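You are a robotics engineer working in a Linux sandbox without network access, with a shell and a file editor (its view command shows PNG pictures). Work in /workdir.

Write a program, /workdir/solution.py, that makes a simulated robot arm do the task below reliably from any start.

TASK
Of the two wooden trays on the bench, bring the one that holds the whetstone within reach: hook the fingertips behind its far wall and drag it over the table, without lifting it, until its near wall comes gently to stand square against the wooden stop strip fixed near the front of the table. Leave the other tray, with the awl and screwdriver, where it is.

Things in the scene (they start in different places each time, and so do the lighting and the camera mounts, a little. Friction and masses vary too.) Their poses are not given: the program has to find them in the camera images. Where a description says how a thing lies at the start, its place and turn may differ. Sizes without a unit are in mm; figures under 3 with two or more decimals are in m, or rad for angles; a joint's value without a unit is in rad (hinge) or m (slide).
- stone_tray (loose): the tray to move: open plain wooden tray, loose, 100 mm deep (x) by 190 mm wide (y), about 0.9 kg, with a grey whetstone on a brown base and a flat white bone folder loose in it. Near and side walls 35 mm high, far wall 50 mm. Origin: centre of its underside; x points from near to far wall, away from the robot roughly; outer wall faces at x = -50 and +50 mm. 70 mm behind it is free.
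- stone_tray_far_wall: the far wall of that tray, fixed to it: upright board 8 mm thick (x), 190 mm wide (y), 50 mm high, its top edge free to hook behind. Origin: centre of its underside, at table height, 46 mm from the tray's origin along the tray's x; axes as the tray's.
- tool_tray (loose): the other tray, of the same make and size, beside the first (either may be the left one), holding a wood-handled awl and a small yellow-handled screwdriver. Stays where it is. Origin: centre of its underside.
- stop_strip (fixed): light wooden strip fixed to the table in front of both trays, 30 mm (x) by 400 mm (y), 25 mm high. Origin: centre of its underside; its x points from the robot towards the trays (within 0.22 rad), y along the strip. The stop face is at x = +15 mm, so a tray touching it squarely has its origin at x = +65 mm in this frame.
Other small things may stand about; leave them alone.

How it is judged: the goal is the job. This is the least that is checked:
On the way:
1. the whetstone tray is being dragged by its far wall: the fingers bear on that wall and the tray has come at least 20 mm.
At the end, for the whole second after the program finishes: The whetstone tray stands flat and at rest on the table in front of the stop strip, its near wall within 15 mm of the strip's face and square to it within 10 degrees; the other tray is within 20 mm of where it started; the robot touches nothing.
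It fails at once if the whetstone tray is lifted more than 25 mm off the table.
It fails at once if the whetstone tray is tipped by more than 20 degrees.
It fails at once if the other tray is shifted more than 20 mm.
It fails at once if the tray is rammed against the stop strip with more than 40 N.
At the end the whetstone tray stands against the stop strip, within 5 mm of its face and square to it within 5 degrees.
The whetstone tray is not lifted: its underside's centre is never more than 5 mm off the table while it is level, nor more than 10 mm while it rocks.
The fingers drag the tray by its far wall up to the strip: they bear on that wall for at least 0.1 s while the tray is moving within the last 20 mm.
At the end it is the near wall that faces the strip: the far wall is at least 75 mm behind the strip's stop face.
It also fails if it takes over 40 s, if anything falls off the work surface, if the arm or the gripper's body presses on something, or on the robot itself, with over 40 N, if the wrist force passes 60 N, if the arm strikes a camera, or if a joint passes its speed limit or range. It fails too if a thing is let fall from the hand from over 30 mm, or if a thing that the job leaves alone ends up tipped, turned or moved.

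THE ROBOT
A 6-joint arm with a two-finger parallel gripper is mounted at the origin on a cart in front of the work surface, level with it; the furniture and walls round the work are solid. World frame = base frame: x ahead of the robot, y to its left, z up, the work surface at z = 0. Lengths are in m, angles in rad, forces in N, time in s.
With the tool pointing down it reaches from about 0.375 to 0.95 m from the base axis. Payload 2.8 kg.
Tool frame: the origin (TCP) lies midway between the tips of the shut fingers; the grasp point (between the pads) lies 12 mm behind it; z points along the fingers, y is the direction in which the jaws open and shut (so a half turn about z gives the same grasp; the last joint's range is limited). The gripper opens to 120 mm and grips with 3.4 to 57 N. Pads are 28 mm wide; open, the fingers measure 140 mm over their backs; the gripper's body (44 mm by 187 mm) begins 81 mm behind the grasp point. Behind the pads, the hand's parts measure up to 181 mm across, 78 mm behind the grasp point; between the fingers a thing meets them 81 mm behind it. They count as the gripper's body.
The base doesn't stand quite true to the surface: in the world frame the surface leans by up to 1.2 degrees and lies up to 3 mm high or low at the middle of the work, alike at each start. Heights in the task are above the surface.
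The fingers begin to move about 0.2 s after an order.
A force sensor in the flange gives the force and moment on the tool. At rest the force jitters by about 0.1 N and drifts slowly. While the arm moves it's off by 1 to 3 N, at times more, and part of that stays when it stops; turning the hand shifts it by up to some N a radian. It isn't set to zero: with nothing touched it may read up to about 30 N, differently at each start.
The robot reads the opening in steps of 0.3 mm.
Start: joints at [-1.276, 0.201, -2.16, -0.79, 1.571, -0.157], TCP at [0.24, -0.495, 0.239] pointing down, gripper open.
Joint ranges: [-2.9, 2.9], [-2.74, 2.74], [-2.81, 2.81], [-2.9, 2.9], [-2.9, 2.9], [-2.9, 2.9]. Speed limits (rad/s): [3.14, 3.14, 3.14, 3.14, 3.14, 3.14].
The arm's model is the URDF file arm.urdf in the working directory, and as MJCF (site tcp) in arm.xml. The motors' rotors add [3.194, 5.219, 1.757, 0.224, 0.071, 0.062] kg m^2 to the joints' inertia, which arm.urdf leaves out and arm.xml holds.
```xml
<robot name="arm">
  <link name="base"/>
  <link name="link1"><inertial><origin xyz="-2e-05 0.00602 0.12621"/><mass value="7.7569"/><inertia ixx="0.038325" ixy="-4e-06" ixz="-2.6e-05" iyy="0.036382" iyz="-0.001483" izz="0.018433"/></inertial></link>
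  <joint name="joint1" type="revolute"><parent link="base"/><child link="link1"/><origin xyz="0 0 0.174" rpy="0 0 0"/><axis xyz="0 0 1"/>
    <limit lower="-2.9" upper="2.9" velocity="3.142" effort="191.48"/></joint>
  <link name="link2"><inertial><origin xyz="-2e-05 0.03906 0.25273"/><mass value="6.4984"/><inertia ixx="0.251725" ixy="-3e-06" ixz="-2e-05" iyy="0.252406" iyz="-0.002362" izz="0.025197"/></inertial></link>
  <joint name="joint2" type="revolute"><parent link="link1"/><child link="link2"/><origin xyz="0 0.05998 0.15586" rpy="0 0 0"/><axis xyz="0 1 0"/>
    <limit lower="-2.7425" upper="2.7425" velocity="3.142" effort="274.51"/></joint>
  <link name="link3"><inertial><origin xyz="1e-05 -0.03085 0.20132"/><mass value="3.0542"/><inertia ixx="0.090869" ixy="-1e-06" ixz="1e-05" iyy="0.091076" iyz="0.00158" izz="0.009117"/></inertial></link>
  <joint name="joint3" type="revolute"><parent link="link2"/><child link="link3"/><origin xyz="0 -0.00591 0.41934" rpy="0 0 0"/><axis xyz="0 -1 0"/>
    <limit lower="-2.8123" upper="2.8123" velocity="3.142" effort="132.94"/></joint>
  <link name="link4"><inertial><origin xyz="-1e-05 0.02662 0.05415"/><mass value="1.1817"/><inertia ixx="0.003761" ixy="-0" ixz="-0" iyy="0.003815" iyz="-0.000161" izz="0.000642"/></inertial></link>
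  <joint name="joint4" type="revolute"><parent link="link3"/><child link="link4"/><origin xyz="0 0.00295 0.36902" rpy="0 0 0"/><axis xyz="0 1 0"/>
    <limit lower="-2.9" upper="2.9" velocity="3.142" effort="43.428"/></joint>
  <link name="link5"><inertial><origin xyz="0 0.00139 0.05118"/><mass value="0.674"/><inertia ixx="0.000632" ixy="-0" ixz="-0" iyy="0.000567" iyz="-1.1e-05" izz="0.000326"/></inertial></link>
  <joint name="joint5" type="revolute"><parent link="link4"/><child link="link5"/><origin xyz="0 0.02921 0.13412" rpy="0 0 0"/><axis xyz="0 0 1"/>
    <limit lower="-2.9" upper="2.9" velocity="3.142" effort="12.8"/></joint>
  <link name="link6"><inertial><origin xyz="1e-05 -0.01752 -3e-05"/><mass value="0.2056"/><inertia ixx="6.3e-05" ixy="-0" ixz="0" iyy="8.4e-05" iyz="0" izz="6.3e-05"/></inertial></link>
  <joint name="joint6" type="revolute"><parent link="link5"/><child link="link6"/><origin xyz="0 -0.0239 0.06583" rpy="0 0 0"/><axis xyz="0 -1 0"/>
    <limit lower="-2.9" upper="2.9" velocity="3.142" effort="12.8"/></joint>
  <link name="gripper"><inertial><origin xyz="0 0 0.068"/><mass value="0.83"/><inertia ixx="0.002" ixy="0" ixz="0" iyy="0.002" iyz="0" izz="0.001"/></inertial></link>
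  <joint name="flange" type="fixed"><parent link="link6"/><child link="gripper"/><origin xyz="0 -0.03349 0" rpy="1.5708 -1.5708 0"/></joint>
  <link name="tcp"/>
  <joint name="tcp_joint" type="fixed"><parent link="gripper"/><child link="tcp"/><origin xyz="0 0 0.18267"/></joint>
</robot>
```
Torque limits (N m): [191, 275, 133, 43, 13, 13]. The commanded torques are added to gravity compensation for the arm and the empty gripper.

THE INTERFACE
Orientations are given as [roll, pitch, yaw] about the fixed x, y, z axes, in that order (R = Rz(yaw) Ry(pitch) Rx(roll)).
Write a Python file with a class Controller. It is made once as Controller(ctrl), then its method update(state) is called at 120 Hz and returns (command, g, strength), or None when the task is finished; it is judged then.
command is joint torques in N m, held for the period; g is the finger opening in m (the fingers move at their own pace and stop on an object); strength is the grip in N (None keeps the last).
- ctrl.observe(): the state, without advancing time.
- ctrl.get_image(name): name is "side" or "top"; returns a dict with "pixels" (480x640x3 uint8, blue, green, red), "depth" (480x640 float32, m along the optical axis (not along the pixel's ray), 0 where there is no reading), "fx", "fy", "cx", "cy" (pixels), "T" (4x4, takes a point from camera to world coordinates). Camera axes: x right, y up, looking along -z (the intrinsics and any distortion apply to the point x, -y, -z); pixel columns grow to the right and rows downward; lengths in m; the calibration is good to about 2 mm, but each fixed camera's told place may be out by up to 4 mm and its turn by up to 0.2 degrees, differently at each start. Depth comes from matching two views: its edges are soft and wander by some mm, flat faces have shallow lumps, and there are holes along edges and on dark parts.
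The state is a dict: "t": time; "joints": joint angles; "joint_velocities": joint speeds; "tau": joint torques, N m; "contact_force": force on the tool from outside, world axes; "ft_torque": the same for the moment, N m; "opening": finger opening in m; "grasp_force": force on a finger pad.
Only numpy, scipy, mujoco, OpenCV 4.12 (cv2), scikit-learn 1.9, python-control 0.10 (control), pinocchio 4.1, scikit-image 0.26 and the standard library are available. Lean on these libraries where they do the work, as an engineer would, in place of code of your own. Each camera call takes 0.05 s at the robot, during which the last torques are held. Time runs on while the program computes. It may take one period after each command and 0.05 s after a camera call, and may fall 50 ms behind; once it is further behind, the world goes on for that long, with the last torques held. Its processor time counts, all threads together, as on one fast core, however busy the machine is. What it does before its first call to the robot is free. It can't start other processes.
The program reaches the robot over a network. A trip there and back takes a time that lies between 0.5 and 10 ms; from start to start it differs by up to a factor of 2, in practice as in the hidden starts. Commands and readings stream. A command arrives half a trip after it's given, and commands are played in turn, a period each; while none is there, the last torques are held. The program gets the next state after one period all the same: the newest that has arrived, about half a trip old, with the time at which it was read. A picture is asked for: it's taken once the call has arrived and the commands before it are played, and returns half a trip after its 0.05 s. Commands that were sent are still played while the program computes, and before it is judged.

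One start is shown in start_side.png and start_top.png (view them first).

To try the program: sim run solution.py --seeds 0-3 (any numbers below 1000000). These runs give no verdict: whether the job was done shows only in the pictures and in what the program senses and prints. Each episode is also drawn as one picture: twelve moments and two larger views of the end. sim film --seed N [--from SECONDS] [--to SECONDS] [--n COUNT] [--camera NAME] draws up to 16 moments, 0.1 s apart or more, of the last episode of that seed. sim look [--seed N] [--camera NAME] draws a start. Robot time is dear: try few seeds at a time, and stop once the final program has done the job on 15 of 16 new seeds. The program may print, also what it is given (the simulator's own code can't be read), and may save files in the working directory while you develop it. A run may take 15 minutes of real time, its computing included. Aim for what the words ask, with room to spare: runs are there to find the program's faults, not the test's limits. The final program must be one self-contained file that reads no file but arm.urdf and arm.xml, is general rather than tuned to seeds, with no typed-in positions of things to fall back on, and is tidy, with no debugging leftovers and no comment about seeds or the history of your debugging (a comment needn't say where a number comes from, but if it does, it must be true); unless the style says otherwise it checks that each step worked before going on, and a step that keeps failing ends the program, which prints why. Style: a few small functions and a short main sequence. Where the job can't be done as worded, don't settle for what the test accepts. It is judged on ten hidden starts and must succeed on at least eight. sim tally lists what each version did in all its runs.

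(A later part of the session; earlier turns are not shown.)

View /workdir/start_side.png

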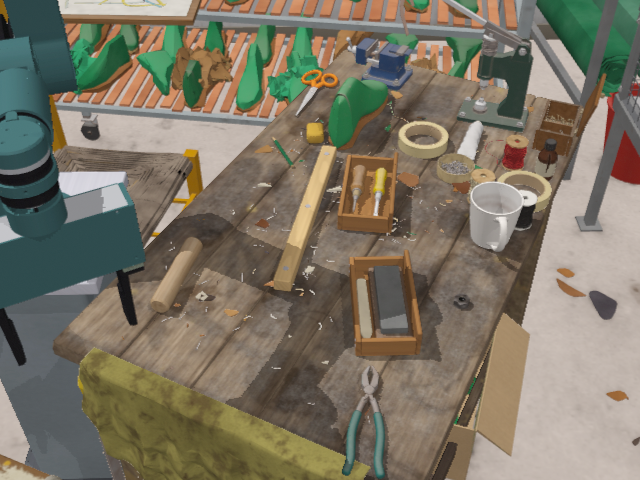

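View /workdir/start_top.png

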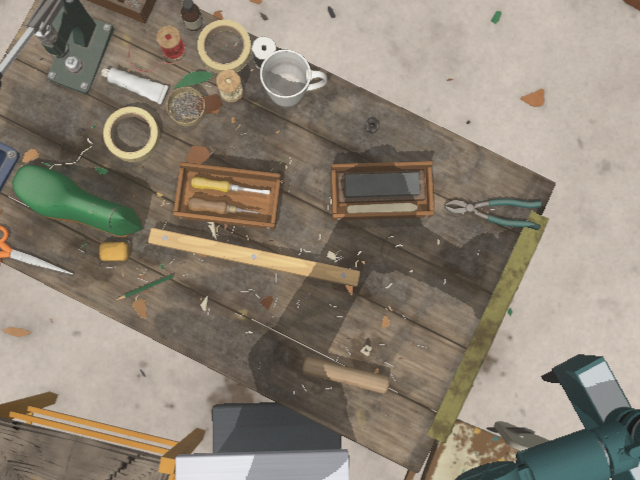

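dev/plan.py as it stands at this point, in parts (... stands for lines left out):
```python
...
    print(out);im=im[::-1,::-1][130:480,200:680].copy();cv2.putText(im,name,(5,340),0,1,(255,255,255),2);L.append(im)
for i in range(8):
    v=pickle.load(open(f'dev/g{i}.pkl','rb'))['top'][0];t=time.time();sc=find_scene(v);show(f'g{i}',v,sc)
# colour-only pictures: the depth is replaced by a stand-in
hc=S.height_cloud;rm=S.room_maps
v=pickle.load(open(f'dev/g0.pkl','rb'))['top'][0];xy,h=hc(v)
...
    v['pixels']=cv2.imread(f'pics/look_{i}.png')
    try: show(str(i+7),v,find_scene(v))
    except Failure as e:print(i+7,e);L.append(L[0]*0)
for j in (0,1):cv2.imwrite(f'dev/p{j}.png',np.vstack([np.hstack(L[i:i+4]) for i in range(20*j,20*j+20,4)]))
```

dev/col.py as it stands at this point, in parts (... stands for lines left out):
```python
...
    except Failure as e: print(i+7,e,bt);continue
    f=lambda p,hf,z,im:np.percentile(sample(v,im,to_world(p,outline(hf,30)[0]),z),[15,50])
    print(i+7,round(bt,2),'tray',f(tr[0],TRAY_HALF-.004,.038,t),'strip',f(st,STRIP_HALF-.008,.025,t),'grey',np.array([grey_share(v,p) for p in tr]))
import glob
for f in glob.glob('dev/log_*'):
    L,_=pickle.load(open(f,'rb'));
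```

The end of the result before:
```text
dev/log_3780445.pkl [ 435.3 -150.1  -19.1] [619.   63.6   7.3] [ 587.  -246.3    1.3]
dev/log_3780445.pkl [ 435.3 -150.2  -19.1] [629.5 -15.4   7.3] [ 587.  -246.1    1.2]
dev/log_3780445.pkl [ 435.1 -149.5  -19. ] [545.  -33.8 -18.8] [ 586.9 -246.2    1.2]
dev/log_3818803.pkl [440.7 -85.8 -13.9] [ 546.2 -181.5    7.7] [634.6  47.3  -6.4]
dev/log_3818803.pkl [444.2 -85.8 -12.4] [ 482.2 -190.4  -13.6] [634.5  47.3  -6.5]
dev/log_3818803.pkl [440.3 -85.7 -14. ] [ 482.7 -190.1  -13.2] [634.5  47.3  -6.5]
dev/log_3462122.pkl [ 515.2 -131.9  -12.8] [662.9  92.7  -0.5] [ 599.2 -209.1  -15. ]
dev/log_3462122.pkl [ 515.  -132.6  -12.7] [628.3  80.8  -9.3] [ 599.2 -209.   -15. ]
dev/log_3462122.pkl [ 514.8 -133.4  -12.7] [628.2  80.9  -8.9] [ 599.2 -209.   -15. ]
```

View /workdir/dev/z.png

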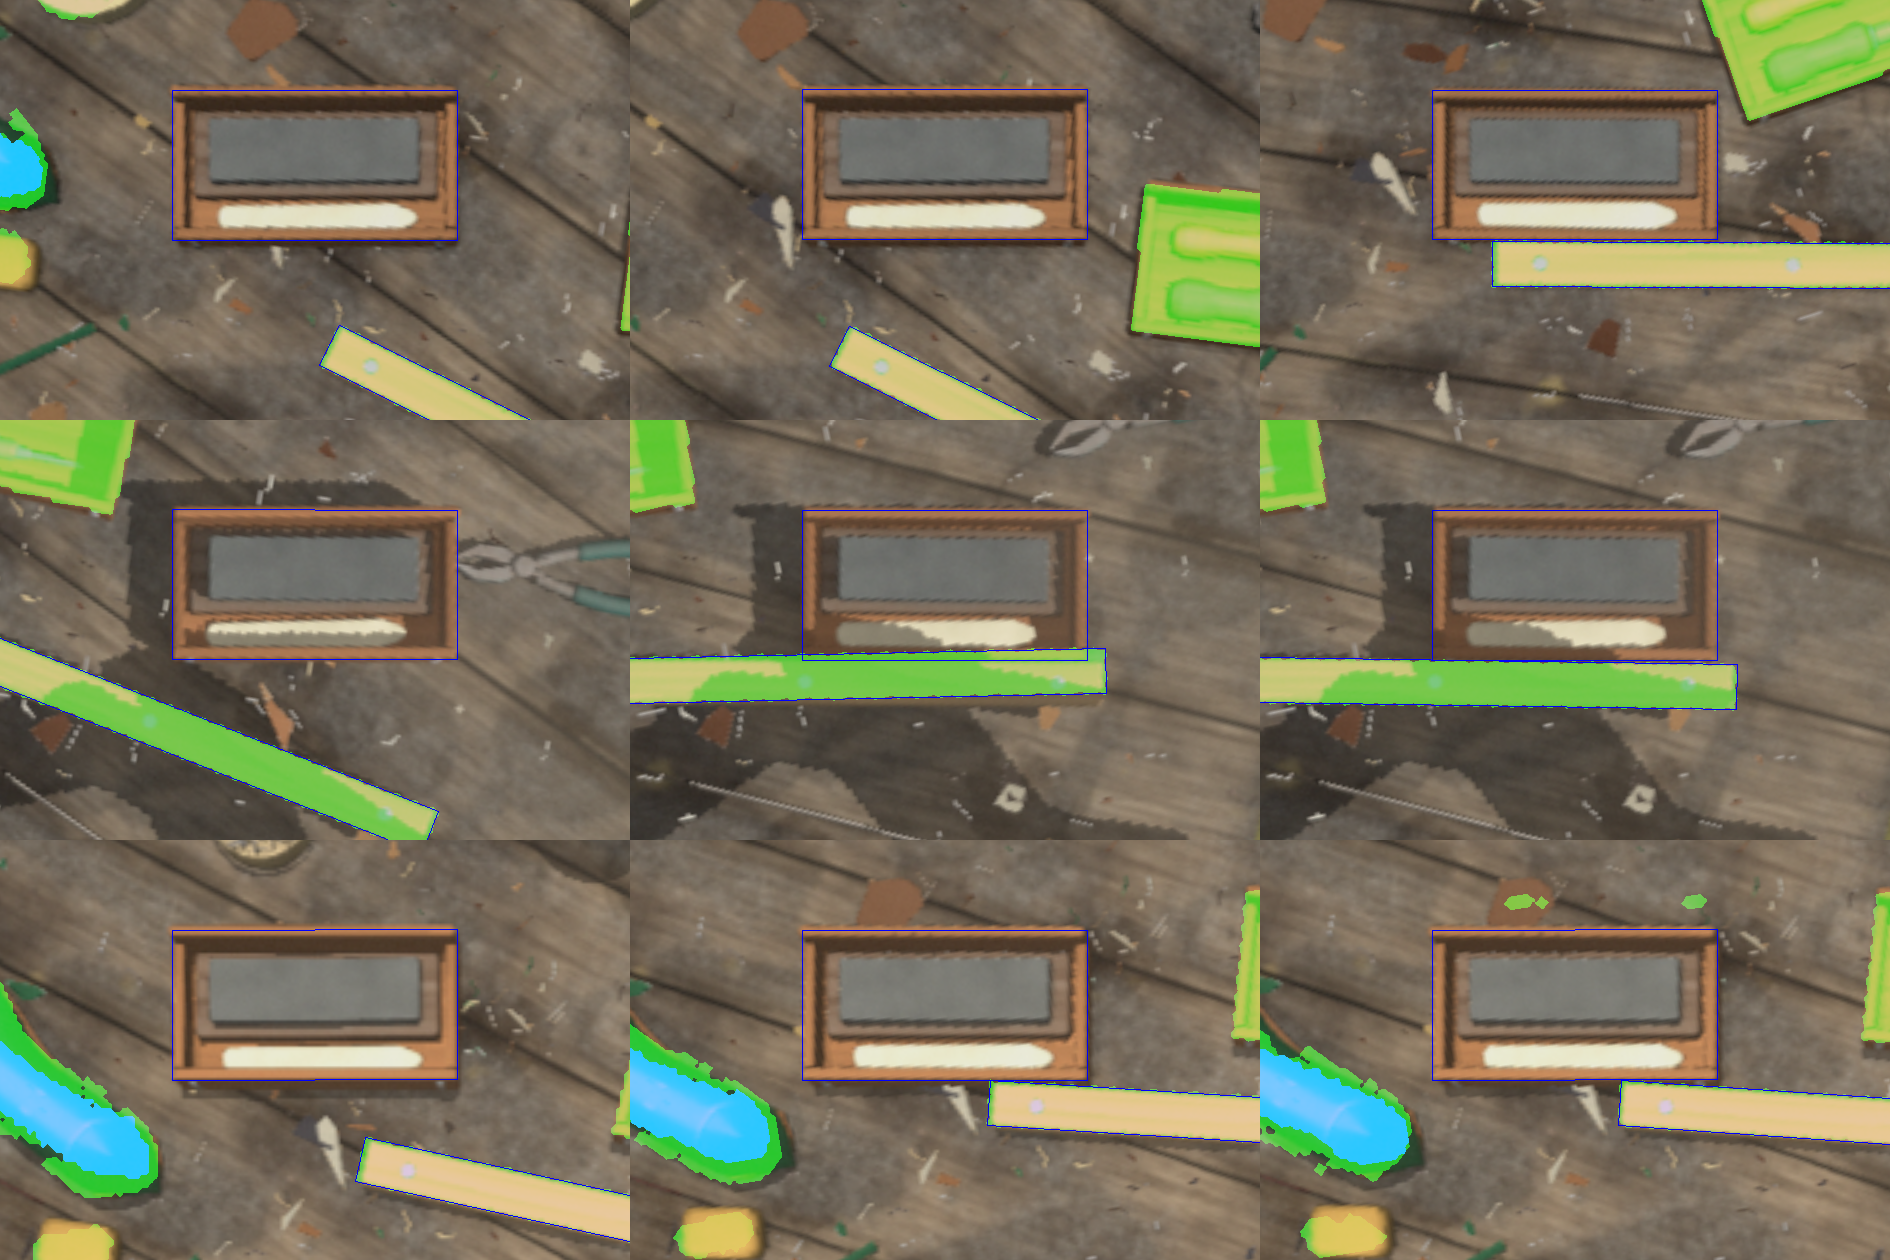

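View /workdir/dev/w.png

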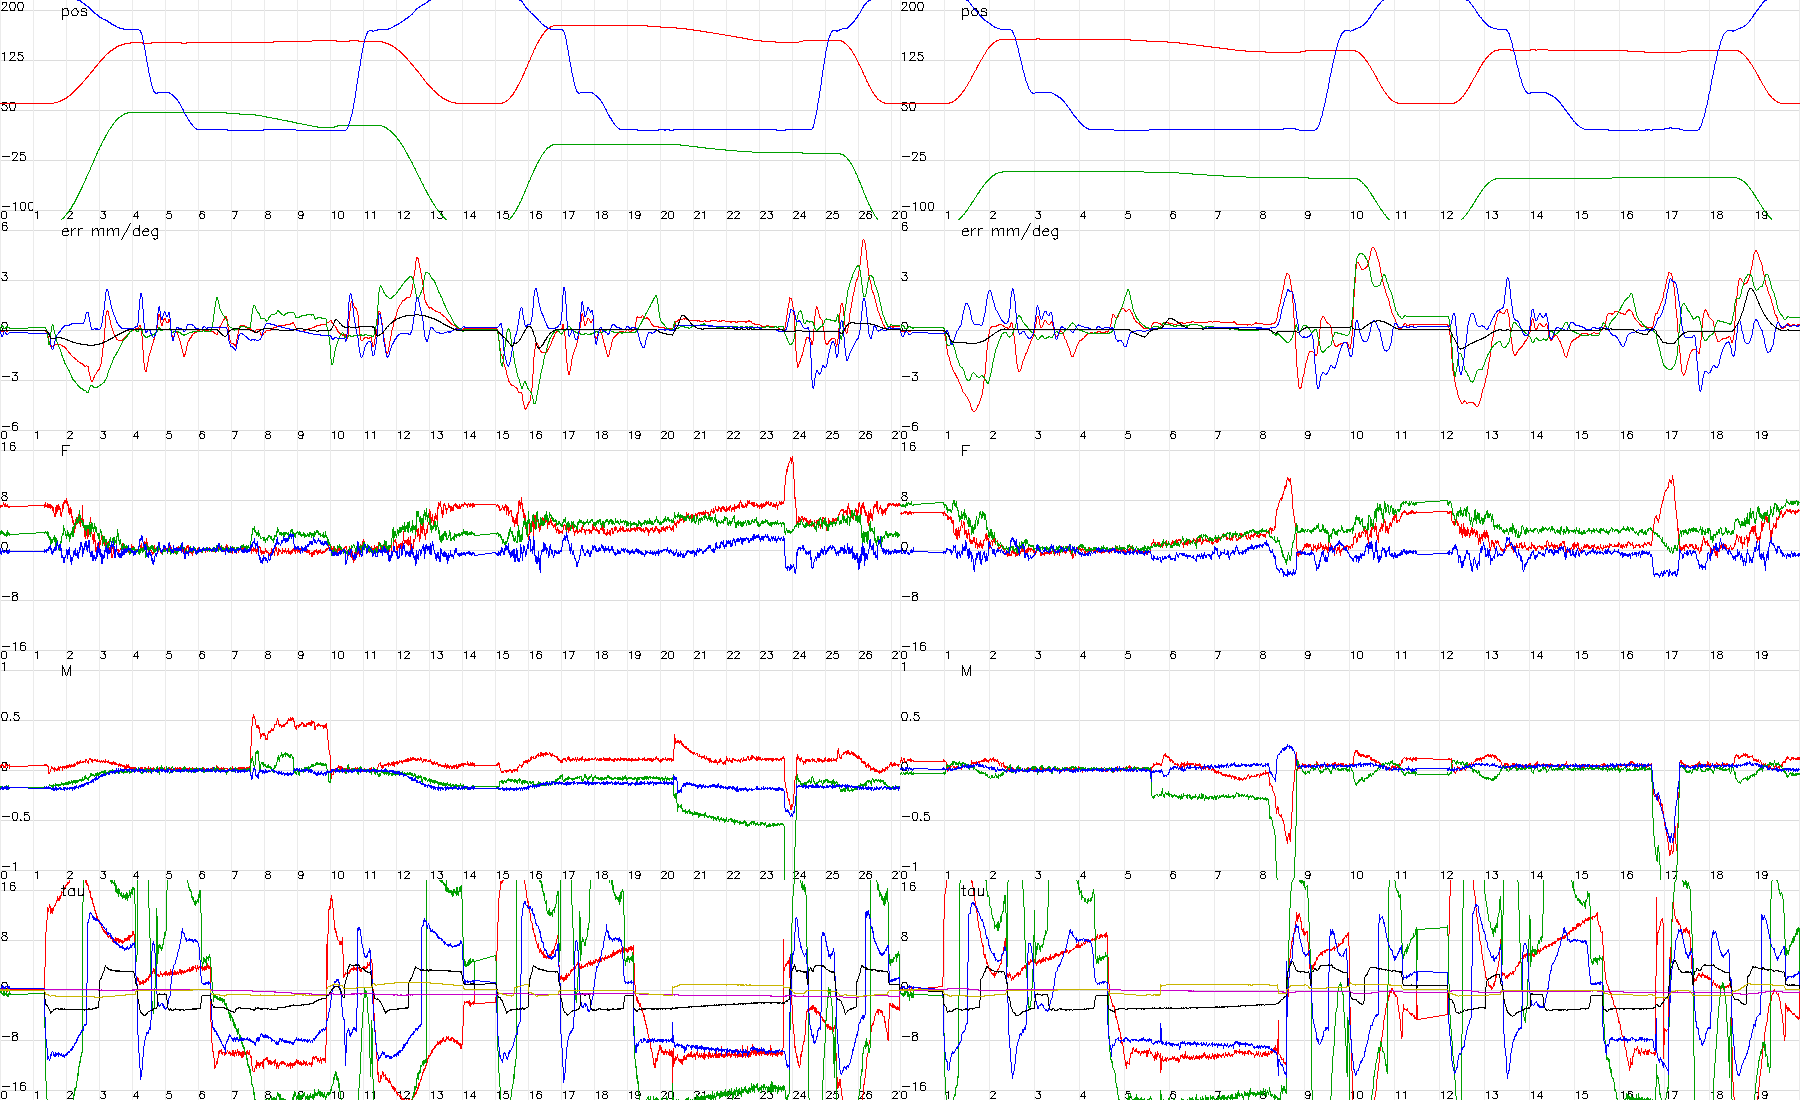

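```bash
cd /workdir; mkdir -p dev/old; cp dev/log_* dev/old/; python3 - <<'E'
s=open('solution.py').read()
def rep(a,b):
    global s
    assert a in s,a
    s=s.replace(a,b)
rep("hand poses are (x, y, z, yaw) with the tool pointing down.","hand poses are (x, y, z, yaw, lean), the tool pointing down\nat lean = 0.")
rep("TIP_Z, TRAVEL_Z = 0.020, 0.170           # fingertip heights","TIP_Z, TRAVEL_Z = 0.021, 0.170           # fingertip heights")
rep("PAD_HALF, FINGER_THICKNESS, BODY_HALF = 0.014, 0.010, np.array([0.022, 0.094])","PAD_HALF, FINGER_THICKNESS = 0.014, 0.010\nBODY_HALF, BODY_BEHIND_TIP = np.array([0.022, 0.094]), 0.090")
rep("(0.120, 0.090, 0.060, 0.035), 0.066\n","(0.120, 0.090, 0.060, 0.035), 0.052\nSLIDE_LEAN = np.radians(30)              # keeps the hand's body over the tray, off tall neighbours\n")
rep('"name path opening end")   # path of the hand; end pose of the tray\nPlan = namedtuple("Plan", "cost gap push")           # least','"name path opening lean end")   # path of the hand; end pose of the tray\nPlan = namedtuple("Plan", "cost gap push")                # least')
rep("MAX_GAP, MAX_SKEW = 0.003, np.radians(2.5)","MAX_GAP, MAX_SKEW, MAX_ALONG = 0.0035, np.radians(2.5), 0.185   # what counts as seated")
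rep("abs(y) < STRIP_HALF[1] - 0.02","abs(y) < MAX_ALONG")
# edges
rep('''    for reach in (0.004, 0.002):
        options = dict(initial_simplex=reach * np.eye(4, 3), xatol=1e-4, fatol=0.05)
        pose = pose + scale * optimize.minimize(cost, np.zeros(3), (reach,), "Nelder-Mead", options=options).x
    return pose
''','''    step = min(product((0, -0.004, 0.004), repeat=3), key=lambda guess: cost(guess, 0.004))
    for reach in (0.004, 0.002):
        options = dict(initial_simplex=step + reach * np.eye(4, 3), xatol=1e-4, fatol=0.05)
        step = optimize.minimize(cost, step, (reach,), "Nelder-Mead", options=options).x
    return pose + step * scale
''')
rep("def find_scene(view):\n",'def find_scene(view, strip=None):\n    """Poses of both trays and, unless it is known already, of the strip."""\n')
rep('''    strip, = match_outlines(wood, STRIP_HALF, STRIP_HALF[0], 1, "the stop strip")
    strip = fit_edges(view, warmth, strip, STRIP_HALF, [STRIP_HEIGHT] * 4)
''','''    if strip is None:
        rough, = match_outlines(wood, STRIP_HALF, STRIP_HALF[0], 1, "the stop strip")
        strip = fit_edges(view, warmth, rough, STRIP_HALF, [STRIP_HEIGHT] * 4)
''')
rep("def look(ctrl, arm):","def look(ctrl, arm, strip=None):")
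rep('find_scene(ctrl.get_image("top"))','find_scene(ctrl.get_image("top"), strip)')
rep("        scene = yield from look(ctrl, arm)\n","        scene = yield from look(ctrl, arm, first.strip)\n")
rep("tops[footprint(pose, half + 0.015)] = 0","tops[footprint(pose, half + [0.026, 0.015])] = 0   # their blurred depth edges")
# flat things
rep('''    _, green, red = np.moveaxis(np.float32(picture), -1, 0)''','''    blue, green, red = np.moveaxis(np.float32(picture), -1, 0)''')
rep('''    metal = (green > 1.25 * cv2.medianBlur(picture[..., 1].copy(), 41)) & (red < 1.15 * green) & ~known
    parts = cool | ndimage.binary_opening(metal, np.ones((2, 2)))
''','''    bench = np.float32(cv2.medianBlur(picture, 41))
    metal = (blue > 1.25 * bench[..., 0]) & (blue / (red + 1) > 1.07 * bench[..., 0] / (bench[..., 2] + 1))
    parts = cool | (metal & ~known)
''')
rep("return parts & ndimage.binary_propagation(cool, mask=ndimage.binary_dilation(parts, iterations=2))","return parts & ndimage.binary_dilation(cool, iterations=35, mask=ndimage.binary_dilation(parts))")
# planning
a=s.index("def crowding");b=s.index("    edge = to_local(scene.strip")
s=s[:a]+'''def crowding(scene, tray_path, push):
    """Cost of passing close to things, and the least clearance on the way."""
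    body = BODY_EDGE - [BODY_BEHIND_TIP * np.sin(push.lean), 0]
    beside_tray = clearance(scene.room["tray"], tray_path, TRAY_EDGE)
    beside_tray += max(0, 0.012 - beside_tray[0])   # close at the outset: only coming closer counts
    gaps = np.concatenate([beside_tray, finger_room(scene, push.path, push.opening),
                           clearance(scene.room["body"], push.path, body)])
'''+s[b:]
rep("opening, path[-1])\n        cost, gap = crowding(scene, path, push)\n        yield","opening, 0, path[-1])\n        cost, gap = crowding(scene, path, push)\n        yield")
rep('''            push = Push("slide", hand_path(path, -side * np.pi / 2, TRAY_HALF[1]), SLIDE_OPENING, path[-1])
''','''            push = Push("slide", hand_path(path, -side * np.pi / 2, reach), SLIDE_OPENING, SLIDE_LEAN, path[-1])
''')
rep('''    plans = []
''','''    # The leaning fingers meet the top edge of the side wall.
    reach = TRAY_HALF[1] + (LOW_WALL - TIP_Z) * np.tan(SLIDE_LEAN) + PAD_HALF * (1 / np.cos(SLIDE_LEAN) - 1)
    plans = []
''')
rep('''        overhang = abs(relative(scene.strip, plan.push.end)[1]) + TRAY_HALF[1] - STRIP_HALF[1]
        return plan._replace(cost=plan.cost + (max(0, overhang) / 0.020) ** 3)
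''','''        along = abs(relative(scene.strip, plan.push.end)[1])
        overhang = max(0, along + TRAY_HALF[1] - STRIP_HALF[1])
        return plan._replace(cost=plan.cost + ((overhang / 0.020) ** 3 if along < MAX_ALONG else np.inf))
''')
rep('''    if best.gap < -2 * CELL:
        raise Failure("every way to the strip runs into something")''','''    if best.gap < -CELL or np.isinf(best.cost):
        raise Failure("there is no free way to bring the tray in front of the strip")''')
# arm
rep("self.lean = self.q - self.solve(self.pose)   # off the vertical; faded out as the arm moves","self.offset = self.q - self.solve(self.pose)   # faded out as the arm moves")
rep("self.lean *=","self.offset *=");rep("+ self.lean","+ self.offset")
rep("return np.append(position, np.arctan2(R[1, 0], R[0, 0]))","return np.r_[position, np.arctan2(R[1, 0], R[0, 0]), 0]")
rep('''    def hand(self):
''','''    def hand(self):
        """The measured hand pose, its lean left out."""
''')
rep('''        q, goal, J = self.q.copy(), Rotation.from_euler("xz", [np.pi, pose[3]]).as_matrix(), np.zeros((6, 6))
''','''        q, J = self.q.copy(), self.jacobian
        goal = Rotation.from_euler("xyz", [np.pi, -pose[4], pose[3]]).as_matrix()
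''')
rep("        self.state, self.opening = None, DRAG_OPENINGS[0]\n","        self.state, self.opening = None, DRAG_OPENINGS[0]\n        self.jacobian, self.inertia = np.zeros((6, 6)), np.zeros((6, 6))\n")
rep("    def command(self, pose):\n",'    def command(self, pose, load=(0, 0)):\n        """One period of tracking; a horizontal `load` on the fingertips is kept from raising them."""\n')
rep('''        torque = np.zeros(6)
        mujoco.mj_mulM(self.model, self.data, torque, wanted)
        torque += self.FRICTION * np.tanh(dq / 0.004) + self.DAMPING * dq
''','''        for row, unit in zip(self.inertia, np.eye(6)):
            mujoco.mj_mulM(self.model, self.data, row, unit)
        torque = self.inertia @ wanted + self.FRICTION * np.tanh(dq / 0.004) + self.DAMPING * dq
        rise = self.jacobian[:3] @ np.linalg.solve(self.inertia, self.jacobian[2])
        torque -= self.jacobian[2] * (rise[:2] @ load) / rise[2]
''')
rep("abs(goal[3] - start[3]))","abs(goal[3] - start[3]) / 1.4)")
rep('''    def follow(self, path, slow_end, stop):
        """Follow hand poses, slowly into the first contact and over the last `slow_end` metres."""
        travel = np.append(0, np.cumsum(np.linalg.norm(np.diff(path, axis=0) * [1, 1, 1, 0.06], axis=1)))
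''','''    def push_along(self, path, slow_end):
        """Follow hand poses, slowly into the first contact and over the last `slow_end` metres.

        Returns False if the load reached STOP_FORCE before the end.
        """
        zero = yield from self.hold(0.25)
        travel = np.append(0, np.cumsum(np.linalg.norm(np.diff(path, axis=0) * [1, 1, 1, 0.06, 0], axis=1)))
''')
rep('''            yield self.command(np.array([np.interp(done, travel, column) for column in path.T]))
            if stop():
                return False
''','''            load = (self.state["contact_force"] - zero)[:2]
            if np.linalg.norm(load) > STOP_FORCE:
                return False
            yield self.command(np.array([np.interp(done, travel, column) for column in path.T]), load)
''')
a=s.index("def hand_poses");b=s.index("def hook(")
s=s[:a]+'''def hand_poses(arm, push):
    """The push as hand poses, with the half turn of the hand that spares the last joint."""
    path = np.array([[x, y, TIP_Z, yaw, push.lean] for x, y, yaw in push.path])
    swing = np.arctan2(path[0, 1], path[0, 0]) - np.arctan2(arm.pose[1], arm.pose[0])
    half_turns = round((arm.pose[3] + swing - path[0, 3]) / np.pi)
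    path[:, 3] += np.pi * half_turns
    path[:, 4] *= (-1) ** half_turns
    return path


def at_height(pose, z):
    return np.r_[pose[:2], z, pose[3:]]


def moved(pose, heading, distance):
    return pose + distance * np.array([np.cos(heading), np.sin(heading), 0, 0, 0])


'''+s[b:]
a=s.index("def push_tray");b=s.index("def look(")
s=s[:a]+'''def push_tray(arm, push, path):
    """Push along the path, a drag until the strip resists, then let go of the wall."""
    slow_end = 0
    if push.name == "drag":
        path, slow_end = np.vstack([path, moved(path[-1], push.end[2], -OVERRUN)]), OVERRUN + 0.008
    ran_out = yield from arm.push_along(path, slow_end)
    print(push.name, "ran its full length" if ran_out else "stopped on force")
    outward = push.path[0, 2] + arm.pose[3] - path[0, 3]
    yield from arm.move(moved(arm.pose, outward, 0.012), 0.03)


'''+s[b:]
rep("TRAVEL_Z), 0.35)","TRAVEL_Z), 0.45)");rep("park, 0.35","park, 0.45");rep("TRAVEL_Z), 0.18)","TRAVEL_Z), 0.22)");rep("(pose, 0.05, lambda","(pose, 0.06, lambda")
rep("TIME_LIMIT - 12","TIME_LIMIT - 11")
open('solution.py','w').write(s)
s=open('dev/plan.py').read()
s=s.replace("else .109","else .119")
s=s.replace("# colour-only","import glob\nfor f in sorted(glob.glob('dev/old/log_*')):\n    v=pickle.load(open(f,'rb'))[1][0];show(f[-11:-4],v,find_scene(v))\n# colour-only")
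s=s.replace("for j in (0,1):","L+=[L[0]*0]*20\nfor j in (0,1):").replace("range(20*j,20*j+20,4)","range(24*j,24*j+24,4)")
open('dev/plan.py','w').write(s)
s=open('dev/mk.sh').read().replace("a.pose,a.hand(),","a.pose[:4],a.hand()[:4],");open('dev/mk.sh','w').write(s)
E
python3 dev/plan.py
```

View /workdir/dev/p0.png

View /workdir/dev/p1.png

```text
g0 [115. 115.  -3.] | c=0.2 gap=16 drag 0.09 -> [ 65. 108.   0.] 0.0s
g1 [ 179. -157.   13.] | c=1.7 gap=12 drag 0.12 -> [  65. -114.    0.] 0.0s
g2 [147. 114.  16.] | c=0.1 gap=53 drag 0.12 -> [ 65. 103.   0.] 0.0s
g3 [ 200. -156.    8.] | c=0.6 gap=28 drag 0.12 -> [  65. -114.    0.] 0.0s
g4 [116.  99.  13.] | c=0.1 gap=36 drag 0.12 -> [65. 84.  0.] 0.0s
g5 [208.  -8.  15.] | c=0.0 gap=27 drag 0.12 -> [ 65. -27.   0.] 0.0s
g6 [123.  29.   9.] | c=0.0 gap=54 drag 0.12 -> [65. 24.  0.] 0.0s
g7 [104. 262.  26.] | c=inf gap=61 slide 0.052 -> [139. 191.  26.] 0.3s | c=8.9 gap=13 drag 0.12 -> [ 65. 145.   0.] 0.1s
3462122 [ 94. 253.  12.]there is no free way to bring the tray in front of the strip
3780445 [104. 261.  26.] | c=inf gap=61 slide 0.052 -> [139. 190.  26.] 0.4s | c=8.4 gap=13 drag 0.12 -> [ 65. 144.   0.] 0.1s
3818803 [125. -68.  22.] | c=2.2 gap=12 drag 0.12 -> [ 65. -58.   0.] 0.0s
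8 [225. 267.  12.] | c=382.9 gap=-4 slide 0.052 -> [241. 189.  12.] 0.2s | c=0.4 gap=41 drag 0.12 -> [ 65. 103.   0.] 0.0s
9 [111.  82.  12.] | c=0.1 gap=41 drag 0.12 -> [65. 68.  0.] 0.0s
10 [173. -71.  13.] | c=0.0 gap=54 drag 0.12 -> [ 65. -83.   0.] 0.0s
11 [105. 134.   3.] | c=0.7 gap=83 drag 0.12 -> [ 65. 118.   0.] 0.0s
12 [214.  19.  18.] | c=0.0 gap=31 drag 0.12 -> [65. -4.  0.] 0.0s
13 [215. 116.   9.] | c=0.0 gap=56 drag 0.12 -> [ 65. 103.   0.] 0.0s
14 [133.  63.   3.] | c=0.0 gap=52 drag 0.12 -> [65. 61.  0.] 0.0s
15 [102. -34.  -1.] | c=1.0 gap=11 drag 0.035 -> [ 65. -33.   0.] 0.0s
16 [167. -17.  23.] | c=0.1 gap=98 drag 0.12 -> [ 65. -38.   0.] 0.0s
17 [221. 183.  -3.] | c=1.0 gap=15 drag 0.12 -> [ 65. 113.   0.] 0.0s
18 [115. 216.  24.] | c=49.6 gap=19 slide 0.052 -> [148. 144.  24.] 0.2s | c=0.2 gap=29 drag 0.12 -> [ 65. 109.   0.] 0.0s
19 [118. 266.  10.] | c=inf gap=48 short drag 0.12 -> [ 93. 260.   0.] 0.3s | c=inf gap=43 slide 0.052 -> [ 93. 180.   0.] 0.2s | c=35.4 gap=18 drag 0.035 -> [ 65. 170.   0.] 0.3s
20 [126. -70.  22.] | c=2.0 gap=12 drag 0.12 -> [ 65. -71.   0.] 0.0s
21 [123. -86.  10.] | c=0.1 gap=42 drag 0.12 -> [ 65. -91.   0.] 0.0s
22 [152. -10.  10.] | c=0.0 gap=29 drag 0.12 -> [ 65. -17.   0.] 0.0s
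23 [ 199. -130.   15.] | c=0.5 gap=22 drag 0.12 -> [  65. -118.    0.] 0.0s
24 [162.  98.  15.] | c=0.0 gap=71 drag 0.12 -> [65. 85.  0.] 0.0s
25 [130. -27.  11.] | c=0.0 gap=61 drag 0.12 -> [ 65. -33.   0.] 0.0s
26 [134. -21.  29.] | c=0.4 gap=63 drag 0.12 -> [ 65. -53.   0.] 0.0s
27 [196.  74.  14.] | c=0.0 gap=37 drag 0.12 -> [65. 57.  0.] 0.0s
28 [ 235. -118.   13.] | c=0.4 gap=13 drag 0.12 -> [  65. -104.    0.] 0.0s
29 [ 284. -151.   11.] | c=0.6 gap=12 drag 0.12 -> [ 65. -95.   0.] 0.0s
30 [192. -42.  24.] | c=0.1 gap=30 drag 0.12 -> [ 65. -69.  -0.] 0.0s
31 [201.  64.  23.] | c=325.8 gap=-3 slide 0.052 -> [239. -28.  23.] 0.3s | c=10.7 gap=10 drag 0.12 -> [ 65. -74.   0.] 0.1s
32 [ 255. -171.    4.] | c=0.6 gap=12 drag 0.12 -> [  65. -107.    0.] 0.0s
33 [118.  -3.  11.] | c=0.1 gap=29 drag 0.12 -> [65. -8.  0.] 0.0s
34 [ 96. 201.  -1.] | c=inf gap=20 slide 0.052 -> [ 96. 161.  -1.] 0.1s | c=17.8 gap=12 drag 0.12 -> [ 65. 155.   0.] 0.1s
35 [159. -33.  24.] | c=1.2 gap=12 drag 0.12 -> [ 65. -36.   0.] 0.0s
36 [ 95. 254.  12.] | c=inf gap=26 slide 0.052 -> [112. 176.  12.] 0.2s | c=12.1 gap=12 drag 0.12 -> [ 65. 148.   0.] 0.1s
37 [ 134. -171.   24.] | c=19.7 gap=12 slide 0.052 -> [ 118. -135.   24.] 0.2s | c=3.6 gap=23 drag 0.12 -> [  65. -125.    0.] 0.0s
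38 [ 165. -162.   13.] | c=2.1 gap=26 drag 0.12 -> [  65. -123.    0.] 0.0s
39 [188. -41.  18.] | c=0.6 gap=13 drag 0.12 -> [ 65. -39.   0.] 0.0s
```

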